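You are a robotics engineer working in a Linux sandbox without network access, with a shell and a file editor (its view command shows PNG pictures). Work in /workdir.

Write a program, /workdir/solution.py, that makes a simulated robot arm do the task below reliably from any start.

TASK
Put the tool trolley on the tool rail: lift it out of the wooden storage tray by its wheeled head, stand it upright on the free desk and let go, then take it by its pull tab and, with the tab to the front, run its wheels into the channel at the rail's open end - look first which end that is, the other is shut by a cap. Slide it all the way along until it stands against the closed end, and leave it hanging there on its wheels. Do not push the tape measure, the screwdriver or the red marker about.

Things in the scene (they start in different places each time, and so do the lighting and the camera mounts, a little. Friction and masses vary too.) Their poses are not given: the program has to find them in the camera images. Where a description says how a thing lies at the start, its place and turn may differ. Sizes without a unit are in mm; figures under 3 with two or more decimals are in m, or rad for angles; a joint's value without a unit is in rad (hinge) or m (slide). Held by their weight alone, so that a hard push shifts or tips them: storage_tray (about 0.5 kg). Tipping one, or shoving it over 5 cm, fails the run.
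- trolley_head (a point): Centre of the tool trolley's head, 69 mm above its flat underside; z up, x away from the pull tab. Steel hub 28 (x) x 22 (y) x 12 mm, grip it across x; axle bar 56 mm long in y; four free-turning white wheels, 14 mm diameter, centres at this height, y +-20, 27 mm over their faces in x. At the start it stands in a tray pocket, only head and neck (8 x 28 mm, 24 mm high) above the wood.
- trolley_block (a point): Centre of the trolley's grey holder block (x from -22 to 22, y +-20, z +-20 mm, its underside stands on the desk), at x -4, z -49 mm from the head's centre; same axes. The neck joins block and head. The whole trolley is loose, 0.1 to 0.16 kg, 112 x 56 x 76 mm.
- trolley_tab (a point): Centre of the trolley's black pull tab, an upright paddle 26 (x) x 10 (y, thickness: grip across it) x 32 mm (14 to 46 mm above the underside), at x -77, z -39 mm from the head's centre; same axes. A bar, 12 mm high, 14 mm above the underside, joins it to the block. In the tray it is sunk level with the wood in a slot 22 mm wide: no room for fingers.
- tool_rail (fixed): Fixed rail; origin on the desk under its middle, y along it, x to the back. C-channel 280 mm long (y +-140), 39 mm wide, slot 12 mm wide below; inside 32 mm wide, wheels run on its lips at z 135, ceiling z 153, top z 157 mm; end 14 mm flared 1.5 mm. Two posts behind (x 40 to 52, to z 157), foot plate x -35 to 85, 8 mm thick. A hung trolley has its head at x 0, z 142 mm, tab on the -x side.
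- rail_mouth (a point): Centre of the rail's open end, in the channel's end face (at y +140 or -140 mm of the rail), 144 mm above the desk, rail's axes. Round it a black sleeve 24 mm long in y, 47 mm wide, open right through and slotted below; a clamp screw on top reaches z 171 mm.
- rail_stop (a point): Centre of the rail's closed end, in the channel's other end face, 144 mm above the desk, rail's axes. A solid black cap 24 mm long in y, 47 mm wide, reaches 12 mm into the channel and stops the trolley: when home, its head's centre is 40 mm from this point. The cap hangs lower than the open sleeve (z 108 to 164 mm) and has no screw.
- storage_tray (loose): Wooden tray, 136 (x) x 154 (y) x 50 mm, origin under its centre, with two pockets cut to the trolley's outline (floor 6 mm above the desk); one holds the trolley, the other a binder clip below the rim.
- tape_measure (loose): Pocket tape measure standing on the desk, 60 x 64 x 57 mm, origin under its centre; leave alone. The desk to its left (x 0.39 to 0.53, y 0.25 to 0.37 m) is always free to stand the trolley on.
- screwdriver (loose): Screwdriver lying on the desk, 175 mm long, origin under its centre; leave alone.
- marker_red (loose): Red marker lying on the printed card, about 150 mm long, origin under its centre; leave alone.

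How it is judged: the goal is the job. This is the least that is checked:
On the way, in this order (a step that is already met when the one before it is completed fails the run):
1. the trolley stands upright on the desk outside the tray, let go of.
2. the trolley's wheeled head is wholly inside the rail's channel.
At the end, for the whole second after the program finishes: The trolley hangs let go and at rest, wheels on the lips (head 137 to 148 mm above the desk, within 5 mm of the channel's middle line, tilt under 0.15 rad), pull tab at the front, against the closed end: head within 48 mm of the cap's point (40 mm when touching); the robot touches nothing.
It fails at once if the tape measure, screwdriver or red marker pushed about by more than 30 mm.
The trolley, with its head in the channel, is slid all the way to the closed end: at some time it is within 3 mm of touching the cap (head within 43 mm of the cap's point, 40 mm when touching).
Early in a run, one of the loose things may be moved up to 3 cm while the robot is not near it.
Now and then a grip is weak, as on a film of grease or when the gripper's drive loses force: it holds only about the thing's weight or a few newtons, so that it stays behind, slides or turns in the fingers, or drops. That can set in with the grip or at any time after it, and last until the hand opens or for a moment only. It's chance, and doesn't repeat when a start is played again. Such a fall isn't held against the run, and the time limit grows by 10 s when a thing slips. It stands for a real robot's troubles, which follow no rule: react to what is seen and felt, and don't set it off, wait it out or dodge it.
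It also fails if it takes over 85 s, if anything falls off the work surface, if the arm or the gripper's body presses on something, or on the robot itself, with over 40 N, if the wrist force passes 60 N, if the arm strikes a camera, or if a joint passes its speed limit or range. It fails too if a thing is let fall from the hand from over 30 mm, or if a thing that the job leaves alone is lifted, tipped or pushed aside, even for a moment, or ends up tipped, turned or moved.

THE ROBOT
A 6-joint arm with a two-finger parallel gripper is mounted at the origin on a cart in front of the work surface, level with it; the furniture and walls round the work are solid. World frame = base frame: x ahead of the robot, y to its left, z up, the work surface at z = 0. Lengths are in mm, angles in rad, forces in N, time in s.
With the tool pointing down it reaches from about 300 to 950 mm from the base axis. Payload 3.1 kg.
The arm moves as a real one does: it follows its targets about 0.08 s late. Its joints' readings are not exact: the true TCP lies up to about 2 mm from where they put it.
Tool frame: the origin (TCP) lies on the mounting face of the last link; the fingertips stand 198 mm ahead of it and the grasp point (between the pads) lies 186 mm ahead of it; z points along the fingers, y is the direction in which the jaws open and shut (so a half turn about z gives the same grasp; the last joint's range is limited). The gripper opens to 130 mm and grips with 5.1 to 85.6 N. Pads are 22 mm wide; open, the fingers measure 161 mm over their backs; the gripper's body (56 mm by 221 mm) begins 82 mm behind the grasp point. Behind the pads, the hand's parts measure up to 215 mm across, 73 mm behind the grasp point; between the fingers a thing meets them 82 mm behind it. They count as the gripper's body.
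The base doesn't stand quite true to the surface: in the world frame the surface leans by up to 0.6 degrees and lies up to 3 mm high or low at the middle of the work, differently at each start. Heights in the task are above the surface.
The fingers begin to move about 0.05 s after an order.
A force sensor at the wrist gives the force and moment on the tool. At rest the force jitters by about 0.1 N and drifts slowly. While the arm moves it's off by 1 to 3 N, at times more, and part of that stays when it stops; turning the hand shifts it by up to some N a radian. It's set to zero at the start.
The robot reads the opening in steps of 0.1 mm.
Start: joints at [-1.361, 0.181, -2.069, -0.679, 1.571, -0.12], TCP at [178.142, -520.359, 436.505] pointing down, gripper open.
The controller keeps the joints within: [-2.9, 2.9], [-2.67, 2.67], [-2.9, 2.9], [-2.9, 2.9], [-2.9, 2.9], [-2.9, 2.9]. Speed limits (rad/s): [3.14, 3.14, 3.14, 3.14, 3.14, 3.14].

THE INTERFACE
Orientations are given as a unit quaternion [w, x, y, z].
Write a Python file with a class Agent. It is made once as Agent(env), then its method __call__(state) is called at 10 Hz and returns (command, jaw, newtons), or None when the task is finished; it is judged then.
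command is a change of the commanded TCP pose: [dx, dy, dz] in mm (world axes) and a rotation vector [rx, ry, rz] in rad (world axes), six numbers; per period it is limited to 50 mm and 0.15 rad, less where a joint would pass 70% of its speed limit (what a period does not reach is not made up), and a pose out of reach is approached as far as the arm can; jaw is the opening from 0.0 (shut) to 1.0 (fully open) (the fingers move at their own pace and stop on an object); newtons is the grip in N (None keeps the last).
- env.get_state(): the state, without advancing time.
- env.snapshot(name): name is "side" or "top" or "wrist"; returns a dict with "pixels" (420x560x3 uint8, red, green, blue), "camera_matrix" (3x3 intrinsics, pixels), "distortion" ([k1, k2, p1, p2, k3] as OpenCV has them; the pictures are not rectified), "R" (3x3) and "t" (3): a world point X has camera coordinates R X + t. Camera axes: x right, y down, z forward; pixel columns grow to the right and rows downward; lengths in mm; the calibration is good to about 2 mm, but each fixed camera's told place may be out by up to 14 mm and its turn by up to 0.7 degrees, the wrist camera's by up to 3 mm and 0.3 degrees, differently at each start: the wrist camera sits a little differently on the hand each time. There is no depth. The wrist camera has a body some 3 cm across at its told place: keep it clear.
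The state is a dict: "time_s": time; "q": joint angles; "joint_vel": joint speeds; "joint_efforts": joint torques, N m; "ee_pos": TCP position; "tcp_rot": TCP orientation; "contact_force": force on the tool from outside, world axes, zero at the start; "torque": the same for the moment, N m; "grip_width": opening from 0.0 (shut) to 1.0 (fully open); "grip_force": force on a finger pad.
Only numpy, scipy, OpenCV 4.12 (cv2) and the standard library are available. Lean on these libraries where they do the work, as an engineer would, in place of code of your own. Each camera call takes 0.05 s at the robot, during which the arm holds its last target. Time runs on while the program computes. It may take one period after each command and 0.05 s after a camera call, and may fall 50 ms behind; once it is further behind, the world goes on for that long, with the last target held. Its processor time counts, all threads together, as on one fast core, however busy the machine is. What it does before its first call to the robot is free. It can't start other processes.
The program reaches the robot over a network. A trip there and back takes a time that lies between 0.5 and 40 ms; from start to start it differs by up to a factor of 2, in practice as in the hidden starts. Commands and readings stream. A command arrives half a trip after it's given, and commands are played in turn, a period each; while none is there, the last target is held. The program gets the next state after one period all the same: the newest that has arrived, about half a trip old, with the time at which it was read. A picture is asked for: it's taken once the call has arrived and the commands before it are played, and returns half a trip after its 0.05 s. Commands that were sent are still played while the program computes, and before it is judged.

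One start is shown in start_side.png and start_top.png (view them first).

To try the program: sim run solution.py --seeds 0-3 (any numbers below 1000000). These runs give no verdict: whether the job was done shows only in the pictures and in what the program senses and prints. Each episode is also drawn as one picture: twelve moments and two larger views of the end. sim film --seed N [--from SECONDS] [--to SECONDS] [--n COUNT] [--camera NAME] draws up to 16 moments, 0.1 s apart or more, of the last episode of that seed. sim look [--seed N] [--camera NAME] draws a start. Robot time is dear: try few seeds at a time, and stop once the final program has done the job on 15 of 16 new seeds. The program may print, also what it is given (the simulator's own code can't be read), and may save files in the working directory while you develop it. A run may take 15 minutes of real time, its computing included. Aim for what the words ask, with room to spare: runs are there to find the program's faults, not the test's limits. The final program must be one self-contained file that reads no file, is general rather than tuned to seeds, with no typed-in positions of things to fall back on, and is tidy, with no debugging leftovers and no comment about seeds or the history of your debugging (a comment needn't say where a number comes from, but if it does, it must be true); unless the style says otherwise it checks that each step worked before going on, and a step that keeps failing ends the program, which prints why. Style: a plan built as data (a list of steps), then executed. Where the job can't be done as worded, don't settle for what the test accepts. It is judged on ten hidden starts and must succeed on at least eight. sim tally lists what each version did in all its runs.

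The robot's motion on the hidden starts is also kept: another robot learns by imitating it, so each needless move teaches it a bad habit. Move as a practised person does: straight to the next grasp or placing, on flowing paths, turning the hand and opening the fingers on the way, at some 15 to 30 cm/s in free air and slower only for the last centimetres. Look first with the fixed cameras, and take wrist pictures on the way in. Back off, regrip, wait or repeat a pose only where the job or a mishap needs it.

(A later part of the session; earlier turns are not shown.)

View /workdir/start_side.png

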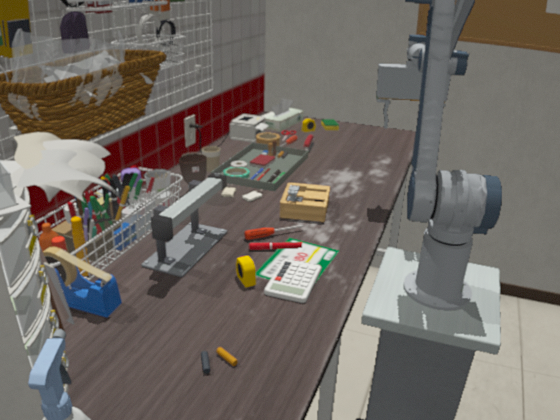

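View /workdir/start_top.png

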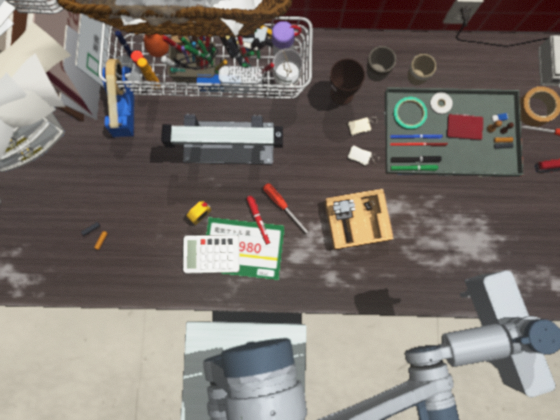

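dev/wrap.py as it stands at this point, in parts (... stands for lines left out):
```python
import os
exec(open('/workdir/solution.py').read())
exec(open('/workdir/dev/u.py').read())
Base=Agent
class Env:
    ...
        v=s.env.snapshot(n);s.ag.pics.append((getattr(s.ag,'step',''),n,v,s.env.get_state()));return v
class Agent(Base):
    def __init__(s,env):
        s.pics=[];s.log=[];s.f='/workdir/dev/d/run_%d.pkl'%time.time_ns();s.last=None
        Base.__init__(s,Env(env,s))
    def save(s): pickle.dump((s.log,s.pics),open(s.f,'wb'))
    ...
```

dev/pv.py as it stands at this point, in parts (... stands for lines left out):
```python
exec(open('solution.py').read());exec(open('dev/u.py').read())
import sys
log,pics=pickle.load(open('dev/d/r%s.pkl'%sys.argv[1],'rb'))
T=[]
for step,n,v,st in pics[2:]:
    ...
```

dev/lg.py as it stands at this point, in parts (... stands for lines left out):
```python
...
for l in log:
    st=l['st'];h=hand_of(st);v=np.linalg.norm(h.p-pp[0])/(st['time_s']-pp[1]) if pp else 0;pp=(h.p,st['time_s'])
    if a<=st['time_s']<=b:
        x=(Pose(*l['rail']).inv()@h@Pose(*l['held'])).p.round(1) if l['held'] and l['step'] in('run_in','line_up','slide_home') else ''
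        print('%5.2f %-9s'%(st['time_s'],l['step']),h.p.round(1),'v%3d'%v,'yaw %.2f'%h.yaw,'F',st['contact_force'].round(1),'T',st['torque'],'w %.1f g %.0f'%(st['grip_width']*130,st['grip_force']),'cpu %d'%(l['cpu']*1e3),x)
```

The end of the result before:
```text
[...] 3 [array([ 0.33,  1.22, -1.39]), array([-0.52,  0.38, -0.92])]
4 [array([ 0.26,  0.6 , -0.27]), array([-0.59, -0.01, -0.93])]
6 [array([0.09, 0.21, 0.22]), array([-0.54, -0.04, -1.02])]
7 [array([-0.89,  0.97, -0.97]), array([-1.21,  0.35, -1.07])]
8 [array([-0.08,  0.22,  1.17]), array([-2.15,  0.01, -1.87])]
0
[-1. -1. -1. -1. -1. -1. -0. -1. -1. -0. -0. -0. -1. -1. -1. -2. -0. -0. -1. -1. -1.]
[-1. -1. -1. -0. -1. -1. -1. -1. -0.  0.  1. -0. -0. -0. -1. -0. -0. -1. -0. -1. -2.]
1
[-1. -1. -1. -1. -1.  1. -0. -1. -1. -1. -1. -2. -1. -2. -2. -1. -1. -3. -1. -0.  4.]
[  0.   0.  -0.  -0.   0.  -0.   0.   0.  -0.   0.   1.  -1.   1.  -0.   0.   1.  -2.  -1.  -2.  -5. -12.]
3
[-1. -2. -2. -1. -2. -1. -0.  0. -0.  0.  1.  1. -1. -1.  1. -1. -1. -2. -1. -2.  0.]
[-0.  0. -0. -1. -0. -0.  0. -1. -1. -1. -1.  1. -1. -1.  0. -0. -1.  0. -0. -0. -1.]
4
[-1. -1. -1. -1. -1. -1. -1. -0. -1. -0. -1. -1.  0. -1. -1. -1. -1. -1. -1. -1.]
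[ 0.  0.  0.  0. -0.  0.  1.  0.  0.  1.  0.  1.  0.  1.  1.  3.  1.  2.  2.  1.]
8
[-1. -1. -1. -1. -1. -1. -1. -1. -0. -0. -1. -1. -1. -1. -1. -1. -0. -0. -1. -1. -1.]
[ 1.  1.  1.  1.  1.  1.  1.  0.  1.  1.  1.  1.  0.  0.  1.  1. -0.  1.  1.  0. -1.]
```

```bash
cd /workdir; cp solution.py dev/v1_solution.py; cat > solution.py <<'E'
"""Hang the tool trolley on the tool rail.

The top camera gives the rough layout. Wrist pictures taken on the way in give exact poses: a
model's outlines are fitted to the picture's edges. PLANS, at the end, lists the steps; when a
step's check fails, the robot takes stock and goes on with the plan for what it finds.

Units are mm, rad, N and s. The trolley's frame sits in its head. The hand's frame sits at the
grasp point, with z up the tool, y along the jaws' travel and x towards the wrist camera.
"""
import itertools
from collections import Counter, deque
from dataclasses import dataclass
from typing import Callable

import cv2
import numpy as np
from scipy.spatial.transform import Rotation

cv2.setNumThreads(1)


class Mishap(Exception):
    """A step's check has failed."""


# ---------------------------------------------------------------- poses

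class Pose:
    """A rigid transform: point x of the frame lies at R x + p."""

    def __init__(self, p=(0, 0, 0), R=np.eye(3)):
        self.p, self.R = np.array(p, float), R

    def __call__(self, points):
        return np.asarray(points, float) @ self.R.T + self.p

    def __matmul__(self, other):
        return Pose(self(other.p), self.R @ other.R)

    def inv(self):
        return Pose(-self.R.T @ self.p, self.R.T)

    def moved(self, x=0.0, y=0.0, z=0.0):
        """The same pose shifted along the world's axes."""
        return Pose(self.p + (x, y, z), self.R)

    def towards(self, other, share):
        return Pose(self.p + share * (other.p - self.p), rot(*share * rotvec(other.R @ self.R.T)) @ self.R)

    def distance(self, other):
        return np.linalg.norm(other.p - self.p)

    def angle(self, other):
        return np.linalg.norm(rotvec(other.R @ self.R.T))

    @property
    def yaw(self):
        return np.arctan2(self.R[1, 0], self.R[0, 0])

    @property
    def tilt(self):
        return np.arccos(np.clip(self.R[2, 2], -1, 1))


def rot(x=0.0, y=0.0, z=0.0):
    return Rotation.from_rotvec([x, y, z]).as_matrix()


def rotvec(R):
    return Rotation.from_matrix(R).as_rotvec()


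def level(x, y, z, yaw):
    return Pose((x, y, z), rot(z=yaw))


def lattice(*axes):
    return np.array(list(itertools.product(*axes)), float)


# ---------------------------------------------------------------- shapes

@dataclass
class Part:
    """A convex piece of a thing. Pieces of one finish show no edge between them;
    a piece without a finish only hides others."""
    corners: np.ndarray
    finish: str | None

    def __post_init__(self):
        self.bounds = np.array([self.corners.min(0), self.corners.max(0)])


def box(x, y, z, finish=None, bevel=0.0):
    corners = lattice(x, y, z)
    inward = bevel * np.sign(corners.mean(0) - corners)
    return Part(np.unique(np.vstack([corners + inward * (1 - axis) for axis in np.eye(3)]), axis=0), finish)


def disc(centre, axis, radius, length, finish):
    end, a = lattice((-length / 2, length / 2), np.arange(12) * np.pi / 6).T
    return Part(np.roll(np.c_[end, radius * np.cos(a), radius * np.sin(a)], axis, 1) + centre, finish)


TROLLEY = [
    box((-14, 14), (-11, 11), (-6, 6), "steel", 1),                                   # hub
    box((-5.5, 5.5), (-28, 28), (-5, 5), "steel", 1),                                 # axle bar
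    *[disc((x, y, 0), 0, 7, 6, "white") for x in (-10.5, 10.5) for y in (-20, 20)],   # wheels
    box((-4, 4), (-14, 14), (-29, -5), "steel"),                                      # neck
    box((-26, 18), (-20, 20), (-69, -29), "grey"),                                    # block
    box((-64, -26), (-4.5, 4.5), (-55, -43), "black", 1),                             # bar
    box((-90, -64), (-5, 5), (-55, -23), "black", 2),                                 # tab
]
TROLLEY_POINTS = np.vstack([lattice(*part.bounds.T) for part in TROLLEY])
POCKET = [  # the wood round a trolley in the tray
    box((23, 35), (-45, 45), (-75, -25)),
    *[box(x, (s * y, s * 45), (-75, -25)) for x, y in (((-30, 23), 24), ((-100, -30), 11)) for s in (-1, 1)],
]
CHANNEL = [box((-19.5, 19.5), (-128, 128), (131, 157), "alloy")]
RAIL_SOLIDS = [box((-24, 24), (-152, 152), (108, 171)), box((20, 55), (-120, 120), (0, 157)),
               box((-35, 85), (-125, 125), (0, 8))]
EDGE_SIGN = {"black": 1, "alloy": -1}  # the step in brightness on leaving a piece, where it is sure


def rail_model(side):
    """The rail with its open end at y = 140 * side."""
    sleeve = (128.2 * side, 152 * side)
    return [
        *CHANNEL,
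        box((-23.5, 23.5), sleeve, (157.5, 161), "black", 1),
        *[box((s * 19, s * 23.5), sleeve, (129.5, 158), "black", 0.5) for s in (-1, 1)],
        *[box((s * 12.5, s * 23.5), sleeve, (127.5, 132.5), "black", 1) for s in (-1, 1)],
        disc((0, 140 * side, 165.5), 2, 5.7, 9, "steel"),
        box((-23.5, 23.5), (-128 * side, -152 * side), (108, 164), "black", 2),
    ]


def hand_model(opening):
    h = opening / 2
    parts = [box((-30, 30), (-112, 112), (80, 170))]
    for s in (-1, 1):
        parts += [box((-13, 13), (s * (h - 1), s * (h + 16)), (-13, 25)),
                  box((-15, 15), (s * h, s * (h + 28)), (25, 50)),
                  box((-17, 17), (s * h, s * (h + 50)), (50, 80))]
    return parts


HAND_POINTS = np.vstack([  # fingers, body, camera and wrist
    lattice((-11, 11), (-40, -25, 25, 40), (-12, 12)), lattice((-14, 14), (-55, 55), (45,)),
    lattice((-28, 28), np.linspace(-111, 111, 13), (75, 100, 125)),
    lattice((65, 100), (-12, 25), (148, 180)), lattice((-45, 45), (-45, 45), (200, 300)),
])


def ray_entry(model, eye, points):
    """For each point and piece, where the ray from the eye enters the piece's bounds (1 = at the point)."""
    t = (np.array([part.bounds for part in model]) - eye) / (points - eye + 1e-9)[:, None, None]
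    near, far = t.min(2).max(2), t.max(2).min(2)
    return np.where((near < far) & (far > 0), near, np.inf)


# ---------------------------------------------------------------- fitting shapes to pictures

class View:
    """One picture with its calibration, and the (model, pose) pairs known to block its sight."""

    def __init__(self, shot):
        self.image = np.ascontiguousarray(shot["pixels"])
        self.K = np.array(shot["camera_matrix"], float)
        self.distortion = np.array(shot["distortion"], float)
        self.pose = Pose(shot["t"], np.array(shot["R"], float)).inv()
        self.smooth = cv2.GaussianBlur(self.image.astype(np.float32), (0, 0), 0.6)
        self.hand, self.blockers = None, []

    def project(self, points):
        """Pixels of world points, and their derivatives by the points."""
        to_camera = self.pose.inv()
        pixels, jac = cv2.projectPoints(to_camera(points), np.zeros(3), np.zeros(3), self.K, self.distortion)
        return pixels[:, 0], jac[:, 3:6].reshape(-1, 2, 3) @ to_camera.R

    def plan(self, frame, half_x, half_y, res, image=None):
        """The picture redrawn on a frame's xy plane: rows along x, columns along y, res mm a pixel."""
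        f = self.pose.inv() @ frame
        H = np.c_[f.R[:, 1] * res, f.R[:, 0] * res, f((-half_x, -half_y, 0))]
        size = (round(2 * half_y / res) + 1, round(2 * half_x / res) + 1)
        maps = cv2.initUndistortRectifyMap(self.K, self.distortion, np.linalg.inv(H), np.eye(3), size, cv2.CV_32FC1)
        return cv2.remap(self.image if image is None else image, *maps, cv2.INTER_LINEAR)

    def outline(self, model, pose, spacing, blockers=(), margin=3):
        """Points (model frame) along the visible outlines of a model's pieces, with their outward
        normals in the picture and their edge signs."""
        in_camera = self.pose.inv() @ pose
        eye = in_camera.inv().p
        points, tangents, owners = [], [], []
        for i, part in enumerate(model):
            if part.finish is None:
                continue
            c = in_camera(part.corners)
            flat = (c[:, :2] / np.maximum(c[:, 2:], 10)).astype(np.float32)
            hull = cv2.convexHull(flat, returnPoints=False)[:, 0]
            a = part.corners[hull]
            d = np.roll(a, -1, 0) - a
            seen = np.linalg.norm(np.roll(flat[hull], -1, 0) - flat[hull], axis=1) * np.maximum(c[hull, 2], 10)
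            ends = np.cumsum(seen)
            s = np.arange(spacing / 2, ends[-1], spacing)
            k = np.searchsorted(ends, s)
            points.append(a[k] + d[k] * (1 - (ends[k] - s) / seen[k])[:, None])
            tangents.append(d[k])
            owners.append(np.full(len(k), i))
        points, tangents, owners = map(np.concatenate, (points, tangents, owners))
        outward = np.cross(tangents, points - eye)
        beside = points + 0.8 * outward / np.linalg.norm(outward, axis=1, keepdims=True)
        finishes = np.array([part.finish for part in model])
        entry = ray_entry(model, eye, beside)
        entry[np.arange(len(owners)), owners] = np.inf
        alike = finishes[owners, None] == finishes
        keep = ~((entry < 1) | (alike & (entry < np.inf))).any(1)
        for other, at in (*self.blockers, *blockers):
            into = at.inv() @ pose
            keep &= (ray_entry(other, into(eye), into(beside)) > 1).all(1)
        pixels, jac = self.project(pose(points))
        c = in_camera(points)
        keep &= np.linalg.norm(c[:, :2], axis=1) < 1.2 * c[:, 2]
        keep &= ((pixels > margin) & (pixels < np.array(self.image.shape[1::-1]) - 1 - margin)).all(1)
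        along = np.einsum("nij,nj->ni", jac, tangents @ pose.R.T)
        normals = along[:, ::-1] * (1, -1) / np.linalg.norm(along, axis=1, keepdims=True)
        signs = np.array([EDGE_SIGN.get(finish, 0) for finish in finishes])
        return points[keep], normals[keep], signs[owners[keep]]

    def nearest_edges(self, pixels, normals, signs, reach):
        """Distance along each normal to the picture's likeliest edge, and a weight (0 to 1) for it."""
        steps = np.arange(-reach - 1.5, reach + 1.6, 0.5)
        where = (pixels[:, None] + normals[:, None] * steps[:, None]).astype(np.float32)
        colour = cv2.remap(self.smooth, where, None, cv2.INTER_LINEAR, borderMode=cv2.BORDER_REPLICATE)
        change = colour[:, 2:] - colour[:, :-2]
        size = np.linalg.norm(change, axis=2)
        left, mid, right = size[:, :-2], size[:, 1:-1], size[:, 2:]
        contrast = mid / (colour[:, 2:-2].mean(2) + 30)
        valid = (mid > left) & (mid >= right) & (mid > 4) & (signs[:, None] * change[:, 1:-1].sum(2) >= 0)
        weight = valid * contrast ** 2 / (contrast ** 2 + 0.1 ** 2)
        pick = np.arange(len(pixels)), np.argmax(weight * np.exp(-(steps[2:-2] / reach) ** 2), 1)
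        peak = (left - right)[pick] / np.minimum((left - 2 * mid + right)[pick], -1e-6) / 4
        return steps[2:-2][pick[1]] + np.clip(peak, -0.25, 0.25), weight[pick]

    def edge_maps(self, scale):
        """Edge strength in 8 directions for the shrunk picture, each spread over a few pixels."""
        small = cv2.resize(self.smooth, None, fx=scale, fy=scale, interpolation=cv2.INTER_AREA)
        gx, gy = (cv2.Sobel(small, cv2.CV_32F, dx, 1 - dx, scale=1 / 8) for dx in (1, 0))
        xx, yy, xy, light = (cv2.transform(m, np.ones((1, 3), np.float32)) for m in (gx * gx, gy * gy, gx * gy, small))
        norm = xx + yy + (0.08 * (light / 3 + 30)) ** 2
        cos, sin = (xx - yy) / norm, 2 * xy / norm
        maps = (np.maximum(cos * np.cos(a) + sin * np.sin(a), 0) ** 2 for a in np.float32(np.arange(8) * np.pi / 4))
        return np.array([cv2.GaussianBlur(cv2.dilate(m, np.ones((3, 3))), (3, 3), 0) for m in maps])


def search(view, model, guesses, radius, step=3.0, blockers=(), axes=np.eye(3)[:2]):
    """Slide each guessed pose along two axes to where its outline meets the most edges. Best first."""
    scale = min(2 * guesses[0].distance(view.pose) / (step * view.K[0, 0]), 1)
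    maps = np.pad(view.edge_maps(scale), ((0, 0), (1, 1), (1, 1)))
    ticks = np.arange(-radius, radius + 0.1, step)
    shifts = np.float32(lattice(ticks, ticks) @ axes)
    found = []
    for guess in guesses:
        points, normals, _ = view.outline(model, guess, 4.0, blockers, margin=-60)
        if len(points) < 10:
            found.append((0, guess))
            continue
        pixels, jac = view.project(guess(points))
        grid = np.float32(jac * scale) @ shifts.T
        grid += ((pixels + 0.5) * scale + 1)[:, :, None]
        cols, rows = (np.clip(grid[:, i], 0, maps.shape[2 - i] - 1).astype(int) for i in (0, 1))
        bins = np.round(np.arctan2(normals[:, 1], normals[:, 0]) * 8 / np.pi).astype(int) % 8
        score = maps[bins[:, None], rows, cols].sum(0) / (len(points) + 20)
        found.append((score.max(), guess.moved(*shifts[score.argmax()])))
    return [pose for _, pose in sorted(found, key=lambda f: -f[0])]


def refine(views, model, start, spread, blockers=(), pivot=(0, 0, 0), reaches=(8, 4, 2)):
    """Fit a model's outlines to the pictures' edges. `spread` says how far the pose is expected to
    move: three shifts and three turns about `pivot`, in its own axes. Returns the pose and its
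    support, the share of the outline that lies on edges."""
    pose, support = start, 0.0
    for reach in reaches:
        rows, gaps, weights = [], [], []
        for view in views:
            points, normals, signs = view.outline(model, pose, 1.5, blockers)
            if len(points):
                pixels, jac = view.project(pose(points))
                gap, weight = view.nearest_edges(pixels, normals, signs, reach)
                pull = np.einsum("ni,nij->nj", normals, jac) @ start.R
                rows.append(np.c_[pull, np.cross((points - pivot) @ pose.R.T @ start.R, pull)])
                gaps.append(gap)
                weights.append(weight)
        if sum(map(len, gaps)) < 30:
            return start, 0.0
        rows, gaps, weights = map(np.concatenate, (rows, gaps, weights))
        strayed = np.r_[(pose(pivot) - start(pivot)) @ start.R, rotvec(start.R.T @ pose.R)]
        change = np.zeros(6)
        for width in np.geomspace(0.75, 0.375, 5) * reach:
            w = np.sqrt(weights / 4) / (1 + ((gaps - rows @ change) / width) ** 2)
            change = np.linalg.lstsq(np.vstack([rows * w[:, None], np.diag(1 / np.array(spread))]),
                                     np.r_[gaps * w, -strayed / spread], rcond=None)[0]
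        R = rot(*start.R @ change[3:]) @ pose.R
        pose = Pose(pose(pivot) + start.R @ change[:3] - R @ pivot, R)
        support = np.mean((weights > 0.25) & (np.abs(gaps - rows @ change) < 1))
    return pose, support


def best_fit(view, model, starts, spread, **options):
    return max((refine([view], model, start, spread, **options) for start in starts), key=lambda fit: fit[1])


# ---------------------------------------------------------------- the layout, from above

SEARCHED = level(550, 0, 0, 0)  # middle of the stretch of desk that is searched
POCKET_HEAD = (34, 36, 75)      # head of a trolley in the left pocket, in the tray's frame


def yellow_mask(image, least=42):
    red, green, blue = cv2.split(image.astype(np.int16))
    return np.uint8(255) * (((red + green) // 2 - blue > least) & (red - green < 1.6 * (green - blue)))


def red_mask(image):
    red, green, _ = cv2.split(image.astype(np.int16))
    return np.uint8(255) * (red > 1.8 * green + 15)


def find_tray(view):
    """Pose of the wooden rectangle nearest the tray's size."""
    half_x, half_y, res = 320, 650, 2.5
    frame = SEARCHED.moved(z=50)
    desk, boxes = view.plan(frame, half_x, half_y, res), []
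    for least in (32, 42, 55):
        mask = cv2.morphologyEx(yellow_mask(desk, least), cv2.MORPH_OPEN, np.ones((2, 2)))
        boxes += map(cv2.minAreaRect, cv2.findContours(mask, cv2.RETR_EXTERNAL, cv2.CHAIN_APPROX_SIMPLE)[0])
    misfits = [np.abs(np.sort(size) * res - (136, 154)).sum() for _, size, _ in boxes]
    if min(misfits, default=np.inf) > 50:
        raise Mishap("the tray is not in the top picture")
    (col, row), _, angle = boxes[np.argmin(misfits)]
    yaw = (np.pi / 4 - np.radians(angle)) % (np.pi / 2) - np.pi / 4
    return level(*frame((row * res - half_x, col * res - half_y, -50)), yaw)


def find_trolley_in_tray(view, tray):
    """The trolley's pose, from which pocket shows a colourless steel head."""
    x, y, z = POCKET_HEAD
    heads = [tray @ Pose((x, s * y, z)) for s in (-1, 1)]
    return min(heads, key=lambda head: cv2.cvtColor(view.plan(head, 14, 28, 2), cv2.COLOR_RGB2HSV)[..., 1].mean())


def screw_contrast(view, rail, side):
    """How many times brighter the clamp screw's place is than the black end piece round it."""
    patch = view.plan(rail @ Pose((0, 140 * side, 169)), 20, 5, 1).min(2)
    return np.percentile(patch[13:-13], 85) / (np.median(np.r_[patch[:8], patch[-8:]]) + 10)


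def find_rail(view):
    """The rail's pose and the side (+1 or -1 in its y) of its open end. The rail shows as a bar
    that is brighter than what flanks it and has a black piece at either end."""
    half_x, half_y, res = 240, 440, 4.0
    found = []
    for yaw in np.arange(-0.48, 0.5, 0.04):
        frame = SEARCHED @ level(0, 0, 157, yaw)
        shade = np.log(cv2.cvtColor(view.plan(frame, half_x, half_y, res), cv2.COLOR_RGB2GRAY) + np.float32(20))
        across, along, bar = (cv2.blur(shade, size) for size in ((3, 9), (61, 1), (61, 9)))
        ends = [np.roll(across, 29 * s, 1) - np.roll(across, 35 * s, 1) for s in (-1, 1)]
        flanks = [bar - np.roll(along, 7 * s, 0) for s in (-1, 1)]
        _, score, _, (col, row) = cv2.minMaxLoc(np.minimum(*ends) + np.minimum(*flanks))
        found.append((score, frame @ Pose((row * res - half_x, col * res - half_y, -157))))
    score, rail = max(found, key=lambda f: f[0])
    if score < 0.7:
        raise Mishap("the rail is not in the top picture")
    rail, _ = refine([view], CHANNEL, rail, (10, 10, 0.1, 1e-3, 1e-3, 0.1), reaches=(3, 2))
    return rail, max((-1, 1), key=lambda side: screw_contrast(view, rail, side))


def top_camera_error(top, wrist):
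    """How far the top camera misplaces the desk, from matching its markings with a wrist picture."""
    half, slack, res = 220, 45, 2.5
    centre = Pose(wrist.pose.p * (1, 1, 0))

    def markings(view, image, sight, extent):
        colour = view.plan(centre, extent, extent, res, image)
        seen = view.plan(centre, extent, extent, res, sight) & ~yellow_mask(colour)
        shade = np.log(colour.mean(2, dtype=np.float32) + 20)
        detail = cv2.GaussianBlur(shade, (0, 0), 1) - cv2.GaussianBlur(shade, (0, 0), 3)
        return np.clip(detail, -0.05, 0.05) * (cv2.erode(seen, np.ones((13, 13))) == 255)

    whole = np.full(top.image.shape[:2], 255, np.uint8)
    past_fingers = whole.copy()
    past_fingers[375:] = past_fingers[250:, :120] = past_fingers[250:, -160:] = 0
    match = cv2.matchTemplate(markings(top, top.image, whole, half + slack),
                              markings(wrist, cv2.blur(wrist.image, (3, 3)), past_fingers, half), cv2.TM_CCORR_NORMED)
    _, score, _, (col, row) = cv2.minMaxLoc(match)
    return np.array([row * res - slack, col * res - slack, 0]) * (score > 0.14)


# ---------------------------------------------------------------- the arm

PERIOD = 0.1
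FULL_OPENING = 130.0
TCP = Pose((0, 0, 186), np.diag([1.0, -1.0, -1.0]))  # in the hand's frame
START = level(178.142, -520.359, 250.505, -1.241)    # the hand's target at the stated start
FAST, BRISK, SLOW, EASE, FEEL = 280, 150, 75, 45, 20  # mm/s
TURN_RATE = 1.25                                      # rad/s


class Arm:
    """Leads the hand along a route of (pose, speed) waypoints that may change under way.
    A moving average rounds the corners and softens starts and stops."""

    def __init__(self, state):
        self.sense(state)
        self.target, self.route, self.trail = START, [], deque([START] * 4, maxlen=4)
        self.opening, self.squeeze = FULL_OPENING, None

    def sense(self, state):
        R = Rotation.from_quat(state["tcp_rot"], scalar_first=True).as_matrix()
        self.hand = Pose(state["ee_pos"], R) @ TCP.inv()
        self.force = np.array(state["contact_force"], float)
        self.width = state["grip_width"] * FULL_OPENING
        self.pad_force = state["grip_force"]
        self.still = np.abs(state["joint_vel"]).max() < 0.03

    @property
    def end(self):
        """Where the route ends."""
        return self.route[-1][0] if self.route else self.trail[-1]

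    def follow(self, *route):
        self.route = list(route)

    def then(self, *route):
        self.route += route

    def halt(self, pose):
        self.route = []
        self.trail.extend([pose] * 4)

    def relax(self):
        """Stop pressing: take the place where the hand is for its target."""
        self.halt(Pose(self.hand.p, self.target.R))

    def nudge(self, shift):
        self.route = [(pose.moved(*shift), speed) for pose, speed in self.route]
        self.trail.extend([pose.moved(*shift) for pose in self.trail])

    def remaining(self):
        way = [self.hand, self.trail[-1], *(pose for pose, _ in self.route)]
        return sum(a.distance(b) for a, b in zip(way, way[1:]))

    def command(self):
        lead, time = self.trail[-1], PERIOD
        while self.route and time > 0:
            goal, speed = self.route[0]
            need = max(lead.distance(goal) / speed, lead.angle(goal) / TURN_RATE,
                       (lead @ TCP).distance(goal @ TCP) / (1.1 * FAST))
            lead = self.route.pop(0)[0] if need <= time else lead.towards(goal, time / need)
            time -= need
        self.trail.append(lead)
        mean_turn = Rotation.from_matrix([pose.R for pose in self.trail]).mean()
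        old, self.target = self.target, Pose(np.mean([pose.p for pose in self.trail], 0), mean_turn.as_matrix())
        change = np.r_[(self.target @ TCP).p - (old @ TCP).p, rotvec(self.target.R @ old.R.T)]
        return change, self.opening / FULL_OPENING, self.squeeze


def last_joint(hand):
    """Roughly the last joint's angle for a pose of the hand."""
    x, y, _ = hand((0, 0, 300))
    outward = np.cross(rot(z=np.arctan2(y, x) - 0.12)[:, 1], hand.R[:, 2]) @ hand.R
    return np.arctan2(outward[1], outward[0])


def can_turn(start, goal):
    """Whether the shortest turn from start to goal keeps the last joint within its range."""
    return abs(last_joint(goal)) < 2.7 and abs(last_joint(goal) - last_joint(start)) < 2.7


# ---------------------------------------------------------------- grips and resting poses

@dataclass(eq=False)
class Grip:
    part: str
    pose: Pose      # of the hand, in the trolley's frame
    width: float
    newtons: float
    play: tuple     # how the trolley can shift and turn between flat pads, as refine's spread


def head_grip(lean=0.0, spin=0.0):
    return Grip("head", Pose((0, 0, 0), rot(x=lean) @ rot(z=spin - np.pi / 2)), 28, 60, (3, 6, 6, 0.15, 0.02, 0.02))


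def tab_grip(lean=0.0, spin=0.0):
    return Grip("tab", Pose((-77, 0, -39), rot(y=lean) @ rot(z=spin)), 10, 80, (6, 3, 6, 0.02, 0.15, 0.02))


def resting(R):
    """The trolley turned by R, on the desk with its middle over the origin."""
    return Pose((*-(R @ (-38, 0, -45))[:2], -(TROLLEY_POINTS @ R.T)[:, 2].min()), R)


TAB = tab_grip()
GRIPS = [grip(lean, spin) for grip, leans in ((head_grip, np.arange(-6, 7) / 6), (tab_grip, np.arange(-17, 1) / 6))
         for lean in leans for spin in (0, np.pi)]
# Upright, on its front and on either side, best first; then upside down, leaning on the tab or not.
SET_DOWNS = [resting(R) for R in (np.eye(3), rot(y=np.pi / 2), rot(x=1.45), rot(x=-1.45))]
RESTS = SET_DOWNS + [resting(rot(y=a)) for a in (np.pi + 0.38, np.pi)]

FREE_DESK = np.array([460, 310])  # middle of the patch that is always free
OPENING = 50
MAX_LEAN = 1.02                   # of the hand
CLEARANCE = 25                    # kept from the rail
CARRY_CLEAR = 80                  # from the desk to a carried trolley
RUNNING = 143.7                   # height of the head in the channel
LINED_UP, ENTERED, HOME = 184.5, 158, -100  # the head's way from the rail's middle towards the mouth
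SEEN = 0.46                       # least support of a fit that is believed
ON_DESK = (20, 20, 5, 0.02, 0.02, 0.2)      # spreads for refine
FALLEN = (15, 15, 15, 0.25, 0.25, 0.25)
ON_RAIL = (2, 10, 1.5, 0.01, 0.03, 0.04)
RAIL_SPREAD = (20, 20, 5, 0.005, 0.005, 0.03)


# ---------------------------------------------------------------- the job

class Job:
    """What is known of the scene, and the steps. A step is a generator that yields once a period."""

    def __init__(self, env, arm):
        self.env, self.arm = env, arm
        self.mount = self.top = self.overview = None  # wrist camera's pose on the hand; two kept pictures
        self.rail = self.side = self.pocket = None
        self.trolley = None         # where it was last seen or let go of
        self.held = None            # its pose in the hand, while it is held
        self.grip = self.place = self.picked_at = self.free_force = None
        self.has_stood = self.mouth_seen = self.needs_firm_grip = False
        self.look_height = 55
        self.tried = Counter()

    # -- feeling and looking

    def holding(self):
        return self.held is not None and self.arm.width > self.grip.width - 4

    def firm(self):
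        return self.arm.pad_force > 0.6 * self.grip.newtons

    def until(self, done, most_force=22.0, seconds=8.0):
        """Let the arm move until done(), minding the wrist force and the grip."""
        for _ in range(round(seconds / PERIOD)):
            if done():
                return
            yield
            if np.linalg.norm(self.arm.force) > most_force:
                raise Mishap("the way is blocked")
            if self.held and not self.holding():
                raise Mishap("the trolley has left the fingers")
            if self.held and self.needs_firm_grip and not self.firm():
                raise Mishap("the grip has gone weak")
        raise Mishap("the hand did not get where it was sent")

    def near(self, distance, most_force=22.0):
        yield from self.until(lambda: self.arm.remaining() < distance, most_force)

    def look(self):
        """A wrist picture. The arm is sent on before the picture is worked on."""
        view = View(self.env.snapshot("wrist"))
        view.hand = view.pose @ self.mount.inv()
        view.blockers = [(hand_model(self.arm.width), view.hand)]
        yield
        return view

    def rail_blocker(self):
        return [(rail_model(self.side), self.rail)]

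    def see_trolley(self, view, radius, turns=(0,)):
        """Find the loose trolley near where it was last seen."""
        model, spread = TROLLEY, ON_DESK
        if self.in_pocket(self.trolley):
            model = TROLLEY + POCKET
        elif self.in_channel(self.trolley):
            spread = ON_RAIL
        elif self.trolley.tilt > 0.06:
            spread = FALLEN
        guesses = [Pose(self.trolley.p, rot(z=turn) @ self.trolley.R) for turn in turns]
        starts = search(view, model, guesses, radius, blockers=self.rail_blocker())
        pose, support = best_fit(view, model, starts[:2], spread, blockers=self.rail_blocker())
        if support > SEEN:
            self.trolley = pose
            self.pocket = self.pocket if model is TROLLEY else pose
        return support > SEEN

    def see_held(self, view):
        """Measure how the trolley sits between the pads, where it may have slid or swung."""
        options = dict(blockers=self.rail_blocker())
        for swings, radius in ((np.arange(-3, 4) * 0.05, 6), (np.arange(-28, 29) * 0.07, 18)):
            guesses = [view.hand @ Pose(R=rot(y=swing)) @ self.held for swing in swings]
            starts = search(view, TROLLEY, guesses, radius, 2.0, axes=view.hand.R.T[::2], **options)
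            pose, support = best_fit(view, TROLLEY, starts[:radius // 3], self.grip.play,
                                     pivot=self.held.inv().p, **options)
            if support > SEEN + 0.08:
                break
        if support < SEEN:
            raise Mishap("the trolley cannot be made out in the fingers")
        self.held = view.hand.inv() @ pose

    def see_mouth(self, view, start):
        self.rail, support = refine([view], rail_model(self.side), start, RAIL_SPREAD,
                                    [(TROLLEY, view.hand @ self.held)], pivot=(0, 140 * self.side, 144))
        if support < SEEN - 0.1:
            raise Mishap("the rail's mouth cannot be made out")

    # -- places and ways

    def hand_for(self, trolley):
        return trolley @ self.held.inv()

    def on_rail(self, along, up=0.0):
        """The hand's pose that has the trolley in line with the channel."""
        return self.hand_for(self.rail @ Pose((0, along * self.side, RUNNING + up)))

    def from_rail(self, trolley):
        """The head's place as (behind the channel, along it towards the mouth, above it)."""
        return (self.rail.inv()(trolley.p) - (0, 0, RUNNING)) * (1, self.side, 1)

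    def in_channel(self, trolley):
        behind, along, above = self.from_rail(trolley)
        return max(abs(behind), abs(above)) < 7 and HOME - 15 < along < ENTERED + 5 and trolley.tilt < 0.3

    def in_pocket(self, trolley):
        return trolley.distance(self.pocket) < 10 and trolley.tilt < 0.12

    def fit_to_hang(self):
        """Whether the tab is still held so that a slight lean of the hand levels the trolley."""
        hand = self.held.inv()
        return hand.angle(TAB.pose) < 0.5 and hand.distance(TAB.pose) < 15

    def rail_gap(self, points):
        local = self.rail.inv()(points)[:, None]
        low, high = np.stack([part.bounds for part in RAIL_SOLIDS], 1)
        gaps = np.linalg.norm(np.maximum(np.maximum(low - local, local - high), 0), axis=2)
        return (gaps + (0, 0, 18)).min()  # the flat foot may be passed closely

    def crowding(self, hand):
        """By how much a pose of the hand falls short of its clearance from the rail and the desk."""
        points = hand(HAND_POINTS)
        return max(CLEARANCE - self.rail_gap(points), 5 - points[:, 2].min(), 0)

    def way(self, start, goal):
        """The shortest of a few ways for the hand that keeps it and the trolley clear of the rail."""
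        points = np.vstack([HAND_POINTS, self.held(TROLLEY_POINTS)])
        a, b = (self.rail.inv()((hand @ self.held).p) for hand in (start, goal))
        sides = (1, -1) if a[1] > b[1] else (-1, 1)
        detours = [[]]
        for front, end in ((-85, 215), (-160, 280)):
            corners = [(front, s * end, max(a[2], b[2])) for s in sides]
            detours += [corners[:1], corners[1:], corners]
        detours.append([(*p[:2], 300) for p in (a, b)])
        options = []
        for detour in detours:
            heads = self.rail([a, *detour, b])
            length = np.cumsum(np.linalg.norm(np.diff(heads, axis=0), axis=1)) + 1e-6
            way = [self.hand_for(Pose(head, start.towards(goal, share).R @ self.held.R))
                   for head, share in zip(heads[1:], length / length[-1])]
            options.append((length[-1] + (250 if detour is detours[-1] else 0), way))
        costs = []
        for length, way in sorted(options, key=lambda option: option[0]):
            hands = [p.towards(q, share) for p, q in zip([start, *way], way)
                     for share in np.linspace(0, 1, 2 + int(p.distance(q) / 30 + p.angle(q) / 0.3))]
            gaps = [self.rail_gap(hand(points)) for hand in hands]
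            lack = min(CLEARANCE, gaps[0] - 2, gaps[-1] - 2) - min(gaps)
            if lack <= 0:
                return way
            costs.append((length + 100 * lack, way))
        return min(costs, key=lambda cost: cost[0])[1]

    def back_out(self):
        """If the head is in or against the sleeve, draw it out."""
        behind, along, above = self.from_rail(self.arm.end @ self.held)
        if abs(behind) < 40 and abs(above) < 60 and 130 < along < LINED_UP:
            self.arm.then((self.arm.end.moved(*self.rail.R[:, 1] * self.side * (LINED_UP + 3 - along)), SLOW))

    def travel(self, goal):
        """Add to the route: clear of the desk's things, past the rail, to the hand's goal."""
        self.back_out()
        rise = CARRY_CLEAR - (self.arm.end @ self.held)(TROLLEY_POINTS)[:, 2].min()
        if rise > 3:
            self.arm.then((self.arm.end.moved(z=rise), BRISK))
        self.arm.then(*((hand, FAST) for hand in self.way(self.arm.end, goal)))

    def free_place(self):
        """Where on the free desk to put the trolley: upright and square to the rail, unless the
        hand needs more room or cannot lean that far. A weak grip leaves it hanging as it is."""
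        hand = self.arm.end
        rests = SET_DOWNS if self.firm() else sorted(SET_DOWNS, key=lambda r: -(r.R[2] @ (hand @ self.held).R[2]))
        rest = next((r for r in rests if self.hand_for(r).tilt < MAX_LEAN + 0.08), rests[1])
        options = []
        for turn, (dx, dy) in itertools.product((0, 0.5, -0.5, 1, -1, 1.6, -1.6, 2.3, -2.3, np.pi),
                                                lattice((0, -35, -65), (-5, 20))):
            place = level(*FREE_DESK + (dx, dy), 0, self.rail.yaw + turn) @ rest
            if can_turn(hand, self.hand_for(place)):
                lack = max(self.crowding(self.hand_for(place)), self.crowding(place @ TAB.pose))
                if lack == 0:
                    return place
                options.append((lack, place))
        return min(options, key=lambda option: option[0])[1]

    # -- choosing a grip

    def by_head(self):
        """On the hub, leaning away from the rail if that is close by."""
        return min((head_grip(lean) for lean in (0, 0.2, 0.4)), key=lambda g: self.crowding(self.trolley @ g.pose))

    def by_tab(self):
        return TAB

    def clutter(self, hand):
        """How many of the hand's points would meet the tall yellow or the low red things."""
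        points, hits = hand(HAND_POINTS), 0
        for mask, height in ((yellow_mask, 60), (red_mask, 28)):
            things = cv2.morphologyEx(mask(self.overview.image), cv2.MORPH_OPEN, np.ones((13, 13)))
            things = cv2.dilate(things, np.ones((15, 15)))
            pixels, _ = self.overview.project(np.c_[points[:, :2], np.full(len(points), 0.7 * height)])
            met = cv2.remap(things, np.float32(pixels[:, None]), None, cv2.INTER_NEAREST)[:, 0] > 0
            hits += np.sum(met & (points[:, 2] < height))
        return hits

    def for_righting(self):
        """The grip from which a fallen trolley can be set down best, with the least lean of the hand."""
        options = []
        for grip in GRIPS:
            hand = self.trolley @ grip.pose
            ends = [(rank, rest @ grip.pose) for rank, rest in enumerate(SET_DOWNS) if (rest @ grip.pose).tilt < MAX_LEAN]
            if ends and hand.tilt < MAX_LEAN and can_turn(self.arm.end, hand):
                rank, end = ends[0]
                lowest = min(pose(HAND_POINTS[HAND_POINTS[:, 2] > 70])[:, 2].min() for pose in (hand, end))
                cost = 3 * min(rank, 1) + hand.tilt ** 2 + end.tilt ** 2 + 0.1 * hand.angle(self.arm.end)
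                cost += 0.03 * max(75 - lowest, 0) + 0.25 * self.crowding(hand) + 0.5 * self.clutter(hand)
                options.append((cost + 0.2 * (grip.part == "tab") + 0.3 * self.tried[grip], grip))
        if not options:
            raise Mishap("no grip reaches the fallen trolley")
        grip = min(options, key=lambda option: option[0])[1]
        self.tried[grip] += 1
        return grip

    # -- steps

    def survey(self):
        wrist = View(self.env.snapshot("wrist"))
        self.arm.sense(self.env.get_state())
        self.mount = self.arm.hand.inv() @ wrist.pose
        self.top = View(self.env.snapshot("top"))
        self.trolley = self.pocket = find_trolley_in_tray(self.top, find_tray(self.top))
        self.rail, self.side = find_rail(self.top)
        self.arm.follow(((self.trolley @ head_grip().pose).moved(z=120), FAST))
        yield

    def sight_tray(self):
        yield from self.near(75)
        view = yield from self.look()
        error = top_camera_error(self.top, view)
        self.rail, self.trolley = self.rail.moved(*-error), self.trolley.moved(*-error)
        self.pocket = self.trolley
        if not self.see_trolley(view, 45, np.arange(-2, 3) * 0.09):
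            raise Mishap("the trolley is not in its pocket")
        self.arm.follow()

    def reach(self, choose):
        """Come in along the fingers, and aim again by a picture taken on the way."""
        arm = self.arm
        self.grip = choose(self)
        hand = self.trolley @ self.grip.pose
        *aside, height = hand.inv()(arm.end.p)
        arm.opening = OPENING
        if np.hypot(*aside) > 12 or hand.angle(arm.end) > 0.15 or height > 80:
            over, height = hand @ Pose((0, 0, 80)), 80
            if hand.tilt > 0.45:
                arm.then((over.moved(z=60), FAST))
            arm.then((over, FAST))

        def last_stretch(goal, distance):
            return [(goal @ Pose((0, 0, 25)), BRISK)] * bool(distance > 45) + [(goal, SLOW)]

        arm.then(*last_stretch(hand, height))
        yield from self.until(lambda: len(arm.route) <= 2 and arm.remaining() < 95)
        if not self.see_trolley((yield from self.look()), 9):
            raise Mishap("the trolley is not where it was")
        trolley = self.trolley if self.trolley.tilt > 0.06 else level(*self.trolley.p, self.trolley.yaw)
        hand = trolley @ self.grip.pose
        arm.follow(*last_stretch(hand, hand.distance(arm.trail[-1]) + 15))
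        yield from self.near(3, most_force=12)

    def close(self):
        arm = self.arm
        arm.opening, arm.squeeze = 0, self.grip.newtons
        for _ in range(10):
            before = arm.width
            yield
            if arm.pad_force > 1 and (self.firm() or abs(arm.width - before) < 0.5):
                break
        if abs(arm.width - self.grip.width) > 3.5:
            raise Mishap(f"the fingers closed to {arm.width:.0f} mm on the {self.grip.part}")
        self.held, self.picked_at = self.grip.pose.inv(), arm.end

    def lift(self):
        """Straight up; a picture shows whether a trolley held by the tab has come along level."""
        arm = self.arm
        if self.grip.part == "head":
            arm.then((arm.end.moved(z=55), 110))
            yield from self.near(45)
        else:
            arm.then((arm.end.moved(z=25), SLOW), (arm.end.moved(z=CARRY_CLEAR), BRISK))
            yield from self.near(CARRY_CLEAR - 8)
            self.see_held((yield from self.look()))

    def carry_to_desk(self):
        self.place = self.free_place()
        over = self.hand_for(self.place).moved(z=CARRY_CLEAR)
        turning = self.grip.part == "tab"
        if turning:  # leave room for the trolley to swing down
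            over = over.moved(z=max(165 - over.p[2], 0))
        self.travel(over)
        self.arm.then((self.hand_for(self.place).moved(z=CARRY_CLEAR if turning else 30), BRISK))
        yield from self.near(45)

    def set_down(self):
        """Down until the desk is felt."""
        arm = self.arm
        self.see_held((yield from self.look()))
        hand = self.hand_for(self.place)
        if hand.angle(arm.end) > 0.3:
            raise Mishap("the trolley has swung in the fingers")
        arm.follow(*[(hand.moved(z=30), BRISK)] * bool(arm.trail[-1].p[2] > hand.p[2] + 35),
                   (hand.moved(z=10), SLOW), (hand.moved(z=-16), FEEL))
        free = arm.force[2]
        yield from self.until(lambda: arm.force[2] > free + 4 or arm.remaining() < 2, most_force=45)
        if arm.force[2] <= free + 4 and self.firm():
            raise Mishap("the desk was not felt")
        arm.relax()

    def let_go(self, withdraw):
        arm = self.arm
        self.trolley, self.held = arm.hand @ self.held, None
        arm.opening = OPENING
        yield from self.until(lambda: arm.width > self.grip.width + 8, most_force=45)
        arm.then((arm.end @ Pose((0, 0, withdraw / arm.end.R[2, 2])), BRISK))

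    def leave_standing(self):
        yield from self.let_go(40)
        self.trolley = Pose(self.trolley.p, self.place.R)
        self.has_stood |= self.trolley.tilt < 0.1
        if not self.ready_for_tab():
            yield from self.near(10)
            return "out of the hand"

    def ready_for_tab(self):
        hand = self.trolley @ TAB.pose
        upright = self.trolley.tilt < 0.1 and self.trolley.p[2] < 82
        return self.has_stood and upright and can_turn(self.arm.end, hand) and self.crowding(hand) < CLEARANCE / 2

    def carry_to_mouth(self):
        if not self.fit_to_hang():
            raise Mishap("the trolley has swung in the fingers")
        self.travel(self.on_rail(208, self.look_height))
        yield from self.near(25)

    def sight_mouth(self):
        """Find the mouth from above, and make sure by its screw that this is the open end."""
        view = yield from self.look()
        radius = self.look_height // 2
        self.look_height += 50  # a further try looks from higher up
        guesses = [self.rail @ level(0, 0, 0, turn) for turn in (-0.025, 0, 0.025)]
        self.see_mouth(view, search(view, rail_model(self.side), guesses, radius, 2.0)[0])
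        if screw_contrast(view, self.rail, self.side) < 1.25:
            self.side, self.look_height = -self.side, 55
            raise Mishap("this end of the rail is shut")
        self.see_held(view)
        self.mouth_seen, self.look_height = True, 55

    def line_up(self):
        arm = self.arm
        if not self.fit_to_hang():
            raise Mishap("the trolley has swung in the fingers")
        self.back_out()
        if self.from_rail(arm.end @ self.held)[2] > 25:
            arm.then((self.on_rail(LINED_UP + 3, 20), BRISK))
        arm.then((self.on_rail(LINED_UP), SLOW))
        yield from self.near(2.5, most_force=12)
        view = yield from self.look()
        self.free_force = arm.force
        self.see_held(view)
        self.see_mouth(view, level(*self.rail.p, self.rail.yaw))
        if self.on_rail(LINED_UP).distance(arm.end) > 4:
            raise Mishap("the head is not in line with the channel")

    def resistance(self):
        """The force against the trolley's way in. The hand gives way to forces across the channel."""
        force = (self.arm.force - self.free_force) @ self.rail.R
        across = (force - np.clip(force, -2.5, 2.5)) * (1, 0, 1)
        shift = self.rail.R @ np.clip(0.1 * across, -0.6, 0.6)
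        self.rail = self.rail.moved(*shift)
        self.arm.nudge(shift)
        return force[1] * self.side

    def along(self):
        return self.from_rail(self.arm.hand @ self.held)[1]

    def enter(self):
        """Run the first wheels in, and see that the head is in the channel."""
        self.arm.follow((self.on_rail(LINED_UP - 2), FEEL), (self.on_rail(145), EASE), (self.on_rail(110), SLOW))
        yield from self.until(lambda: self.resistance() > 7 or self.along() < ENTERED)
        if self.along() >= ENTERED:
            raise Mishap("the head has caught on the mouth")
        view = yield from self.look()
        self.see_held(view)
        self.see_mouth(view, self.rail)
        if not self.in_channel(view.hand @ self.held):
            raise Mishap("the head has missed the channel")

    def slide_home(self):
        """Along the channel until the cap is felt."""
        arm = self.arm
        if not arm.route:
            self.free_force = arm.force
        ahead = self.from_rail(arm.trail[-1] @ self.held)[1]
        arm.follow(*((self.on_rail(along), speed) for along, speed in
                     ((110, SLOW), (HOME + 8, BRISK), (HOME - 8, FEEL)) if along < ahead))
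        yield from self.until(lambda: self.resistance() > (3.5 if self.along() < HOME + 4 else 14)
                              or arm.remaining() < 1.5, most_force=30)
        if self.along() > HOME + 4:
            raise Mishap("the trolley has jammed in the channel")
        arm.relax()
        for _ in range(2):  # the push has to ebb, or the trolley springs off the cap when let go
            yield

    def check_hung(self):
        yield from self.near(5)
        home = self.trolley
        if not self.see_trolley((yield from self.look()), 15):
            raise Mishap("the hung trolley cannot be made out")
        if self.from_rail(self.trolley)[1] > max(self.from_rail(home)[1], HOME) + 4:
            raise Mishap("the trolley stands off the cap")

    # -- steps after a mishap; those that return a name go on with that plan

    def take_stock(self):
        arm = self.arm
        if self.rail is None:
            return "start"
        if np.linalg.norm(arm.force) > 6:
            arm.relax()
        else:
            arm.halt(arm.target)
        for count in range(10):
            yield
            if count and arm.still:
                break
        if np.linalg.norm(arm.force) < 4 and (arm.hand.distance(arm.target) > 4 or arm.hand.angle(arm.target) > 0.02):
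            arm.target = arm.hand  # the controller has cut some command short
            arm.halt(arm.hand)
        if self.holding():
            self.see_held((yield from self.look()))
        if not self.holding():
            if self.held and arm.hand.distance(self.picked_at) > 45:
                self.trolley = arm.hand @ self.held
            self.held = None
            return "out of the hand"
        trolley = arm.hand @ self.held
        if self.in_channel(trolley):
            return "held in the channel"
        if self.firm() and self.has_stood and self.fit_to_hang():
            at_mouth = self.mouth_seen and arm.hand.distance(self.on_rail(LINED_UP)) < 80
            return "held at the mouth" if at_mouth else "held by the tab"
        if not self.firm() and arm.hand.distance(self.picked_at) < 45:
            return "barely lifted"
        return "held, to be put down"

    def put_back(self):
        arm = self.arm
        free = arm.force[2]
        arm.follow((self.picked_at, EASE))
        yield from self.until(lambda: arm.force[2] > free + 5 or arm.remaining() < 2)
        arm.relax()
        self.held, arm.opening = None, OPENING
        yield from self.until(lambda: arm.width > self.grip.width + 8)

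    def find_trolley(self):
        """Look where it was last; failing that, look from above for it lying any way up."""
        arm = self.arm
        arm.opening = max(arm.opening, OPENING)
        yield from self.until(lambda: arm.width > OPENING - 5)
        hung = self.in_channel(self.trolley)
        resting_there = hung or self.trolley(TROLLEY_POINTS)[:, 2].min() < 15
        if resting_there and self.see_trolley((yield from self.look()), 45, (-0.15, 0, 0.15)):
            if self.in_channel(self.trolley):
                return "hanging on the rail"
            if self.in_pocket(self.trolley):
                return "in the tray"
            if self.ready_for_tab():
                return "standing"
        if hung and self.from_rail(self.trolley)[1] < 125:
            raise Mishap("the trolley cannot be made out on the rail")
        yield from self.search_desk()
        if self.in_pocket(self.trolley):
            return "in the tray"
        clear = self.ready_for_tab() and not self.clutter(self.trolley @ TAB.pose)
        return "standing" if clear else "fallen"

    def search_desk(self):
        arm = self.arm
        x, y, _ = self.trolley((-38, 0, -45))
        floors = (0, 25, 50) if np.hypot(*self.pocket.p[:2] - (x, y)) < 150 else (0,)
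        guesses = [level(x, y, floor, yaw) @ rest for floor in floors for rest in RESTS
                   for yaw in np.arange(40) * np.pi / 20]
        arm.opening = FULL_OPENING if arm.hand.p[2] > 120 else OPENING
        for height, radius, step in ((215, 80, 4.0), (320, 150, 5.0)):
            hand = level(x, y, height, arm.end.yaw) @ Pose((-30, 0, 0))
            if arm.end.p[2] < 180:
                arm.then((arm.end.moved(z=200 - arm.end.p[2]), BRISK))
            arm.then((hand, FAST))
            yield from self.near(40)
            arm.opening = FULL_OPENING
            yield from self.near(2)
            self.overview = view = yield from self.look()
            starts = search(view, TROLLEY, guesses, radius, step, self.rail_blocker())
            pose, support = best_fit(view, TROLLEY, starts[:12], FALLEN, blockers=self.rail_blocker(), reaches=(6, 5, 3, 2))
            if support > SEEN + 0.1:
                self.trolley = pose
                return
        raise Mishap("the trolley cannot be found")


# ---------------------------------------------------------------- the plans

@dataclass(frozen=True)
class Step:
    name: str
    action: Callable
    arguments: tuple = ()
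    needs_firm_grip: bool = False


LOOK = [
    Step("survey the desk", Job.survey),
    Step("sight the tray", Job.sight_tray),
]
TAKE_HEAD = [
    Step("reach for the head", Job.reach, (Job.by_head,)),
    Step("grip the head", Job.close),
    Step("lift it out of the tray", Job.lift, needs_firm_grip=True),
]
TAKE_FALLEN = [
    Step("reach for the fallen trolley", Job.reach, (Job.for_righting,)),
    Step("grip the fallen trolley", Job.close),
    Step("pick it up", Job.lift, needs_firm_grip=True),
]
STAND = [
    Step("carry it to the free desk", Job.carry_to_desk),
    Step("set it down", Job.set_down),
    Step("leave it standing", Job.leave_standing),
]
GRIP_TAB = [
    Step("reach for the tab", Job.reach, (Job.by_tab,)),
    Step("grip the tab", Job.close),
]
TAKE_TAB = GRIP_TAB + [
    Step("lift it by the tab", Job.lift, needs_firm_grip=True),
]
BRING = [
    Step("carry it to the open end", Job.carry_to_mouth, needs_firm_grip=True),
    Step("sight the mouth", Job.sight_mouth, needs_firm_grip=True),
]
RUN_IN = [
    Step("line up with the channel", Job.line_up, needs_firm_grip=True),
    Step("run the wheels in", Job.enter, needs_firm_grip=True),
]
SLIDE = [
    Step("slide it to the cap", Job.slide_home),
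    Step("let go", Job.let_go, (55,)),
    Step("check that it hangs at the cap", Job.check_hung),
]
FIND = [Step("find the trolley", Job.find_trolley)]
HANG = TAKE_TAB + BRING + RUN_IN + SLIDE

PLANS = {
    "start": LOOK + TAKE_HEAD + STAND + HANG,
    "mishap": [Step("take stock", Job.take_stock)],
    "barely lifted": [Step("put it back", Job.put_back)] + FIND,
    "held, to be put down": STAND + HANG,
    "held by the tab": BRING + RUN_IN + SLIDE,
    "held at the mouth": RUN_IN + SLIDE,
    "held in the channel": SLIDE,
    "out of the hand": FIND,
    "in the tray": TAKE_HEAD + STAND + HANG,
    "fallen": TAKE_FALLEN + STAND + HANG,
    "standing": HANG,
    "hanging on the rail": GRIP_TAB + SLIDE,
}
TRIES = 4


class Agent:
    def __init__(self, env):
        self.env, self.job, self.run = env, None, self.execute()

    def execute(self):
        steps, failures = deque(PLANS["start"]), Counter()
        while steps:
            step = self.step = steps.popleft()
            self.job.needs_firm_grip = step.needs_firm_grip
            try:
                situation = yield from step.action(self.job, *step.arguments)
            except Mishap as why:
                failures[step] += 1
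                if failures[step] == TRIES:
                    print(f"Giving up: '{step.name}' has failed {TRIES} times; {why}.")
                    return
                print(f"'{step.name}' failed: {why}.")
                situation = "mishap"
            if situation:
                steps = deque(PLANS[situation])
        print("The trolley hangs against the closed end.")

    def __call__(self, state):
        self.job = self.job or Job(self.env, Arm(state))
        self.job.arm.sense(state)
        return None if next(self.run, "over") == "over" else self.job.arm.command()
E
cat > dev/wrap.py <<'E'
import os
exec(open('/workdir/solution.py').read())
exec(open('/workdir/dev/u.py').read())
Base=Agent;FITS=[];NOW=[None]
_bf=best_fit;_rf=refine;depth=[0]
def best_fit(view,model,starts,spread,**o):
    depth[0]+=1;r=_bf(view,model,starts,spread,**o);depth[0]-=1;note(view,model,r);return r
def refine(views,model,*a,**o):
    r=_rf(views,model,*a,**o)
    if not depth[0]: note(views[0],model,r)
    return r
def note(view,model,r):
    ag=NOW[0];kind='T' if model[0] is TROLLEY[0] else 'R'
    FITS.append((len(ag.pics)-1,kind,r[0].p,r[0].R,r[1],ag.job.side))
    j=ag.job;x=''
    if kind=='T' and j.held: x='inhand '+fmt(j.grip.pose@view.hand.inv()@r[0])
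    elif kind=='T' and j.rail and j.in_channel(r[0]): x='onrail '+fmt(j.rail.inv()@r[0])
    elif kind=='R' and j.side: x='mouth %s %s'%(r[0]((0,140*j.side,144)).round(1),(rotvec(r[0].R)*57.3).round(2))
    else: x=fmt(r[0])
    print('     .',ag.step.name[:20],'%.1f'%ag.t,kind,'%.2f'%r[1],x)
class Env:
    def __init__(s,env,ag): s.env=env;s.ag=ag
    def get_state(s): return s.env.get_state()
    def snapshot(s,n):
        v=s.env.snapshot(n);s.ag.pics.append((s.ag.step.name,n,v,s.env.get_state()));return v
class Agent(Base):
    def __init__(s,env):
        s.pics=[];s.log=[];s.f='/workdir/dev/d/run_%d.pkl'%time.time_ns();s.last=None;NOW[0]=s;FITS.clear();s.tw=-9
        Base.__init__(s,Env(env,s))
    def save(s): pickle.dump((s.log,s.pics,FITS),open(s.f,'wb'))
    def __call__(s,st):
        if not s.log: print(s.f)
        t=time.process_time();s.t=st['time_s']
        try: r=Base.__call__(s,st)
        except BaseException: s.save();raise
        if r is not None: r=s.meddle(st,r)
        j=s.job;a=j.arm
        s.log.append(dict(st=st,step=s.step.name,cmd=r,tp=a.target.p,tR=a.target.R,cpu=time.process_time()-t,rail=(j.rail.p,j.rail.R) if j.rail else None,held=(j.held.p,j.held.R) if j.held else None))
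        if s.step.name!=s.last and s.last in('take stock','find the trolley'): print('--',s.step.name,round(s.t,1))
        s.last=s.step.name
        if j.held and a.opening==0 and st['grip_force']<.7*a.squeeze:
            if s.t>s.tw+.35: print('   !! weak',s.step.name,round(s.t,2),round(st['grip_force'],1),round(a.width,1))
            s.tw=s.t
        if r is None or (s.step.name in('take stock',) and s.always): s.save()
        return r
    always=False
    def meddle(s,st,r): return r
E
sed -i "s/log,pics=pickle.load/log,pics,fits=pickle.load/; s/l\['step'\] in('run_in','line_up','slide_home')/l['step'][:4] in('run ','line','slid')/; s/%-9s'%(st\['time_s'\],l\['step'\])/%-12s'%(st['time_s'],l['step'][:12])/" dev/lg.py
cat > dev/pv.py <<'E'
exec(open('solution.py').read());exec(open('dev/u.py').read())
import sys
log,pics,fits=pickle.load(open('dev/d/r%s.pkl'%sys.argv[1],'rb'))
t0=float(sys.argv[2]) if len(sys.argv)>2 else 0
T=[];mount=hand_of(pics[0][3]).inv()@View(pics[0][2]).pose
for i,(step,n,sh,st) in enumerate(pics):
    if i<2 or st['time_s']<t0: continue
    v=View(sh);v.blockers=[(hand_model(st['grip_width']*130),v.pose@mount.inv())];im=(255*(v.image[...,::-1]/255.)**.75).astype(np.uint8).copy();txt=''
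    for k,kind,p,R,su,side in fits:
        if k!=i: continue
        txt+=' %s%.2f'%(kind,su);P,N,F=v.outline(TROLLEY if kind=='T' else rail_model(side),Pose(p,R),2.)
        if len(P):
            for q in v.project(Pose(p,R)(P))[0]: cv2.circle(im,tuple((q*16).astype(int)),12,(0,255,0) if su>.46 else (0,0,255),-1,cv2.LINE_AA,4)
    cv2.putText(im,'%s %.1f%s'%(step,st['time_s'],txt),(5,410),0,.55,(0,255,255),1,cv2.LINE_AA);T.append(im)
grid(T[:12],3)
E
dev/go.sh 7-8; python3 dev/lg.py 7 | cut -c1-170
```

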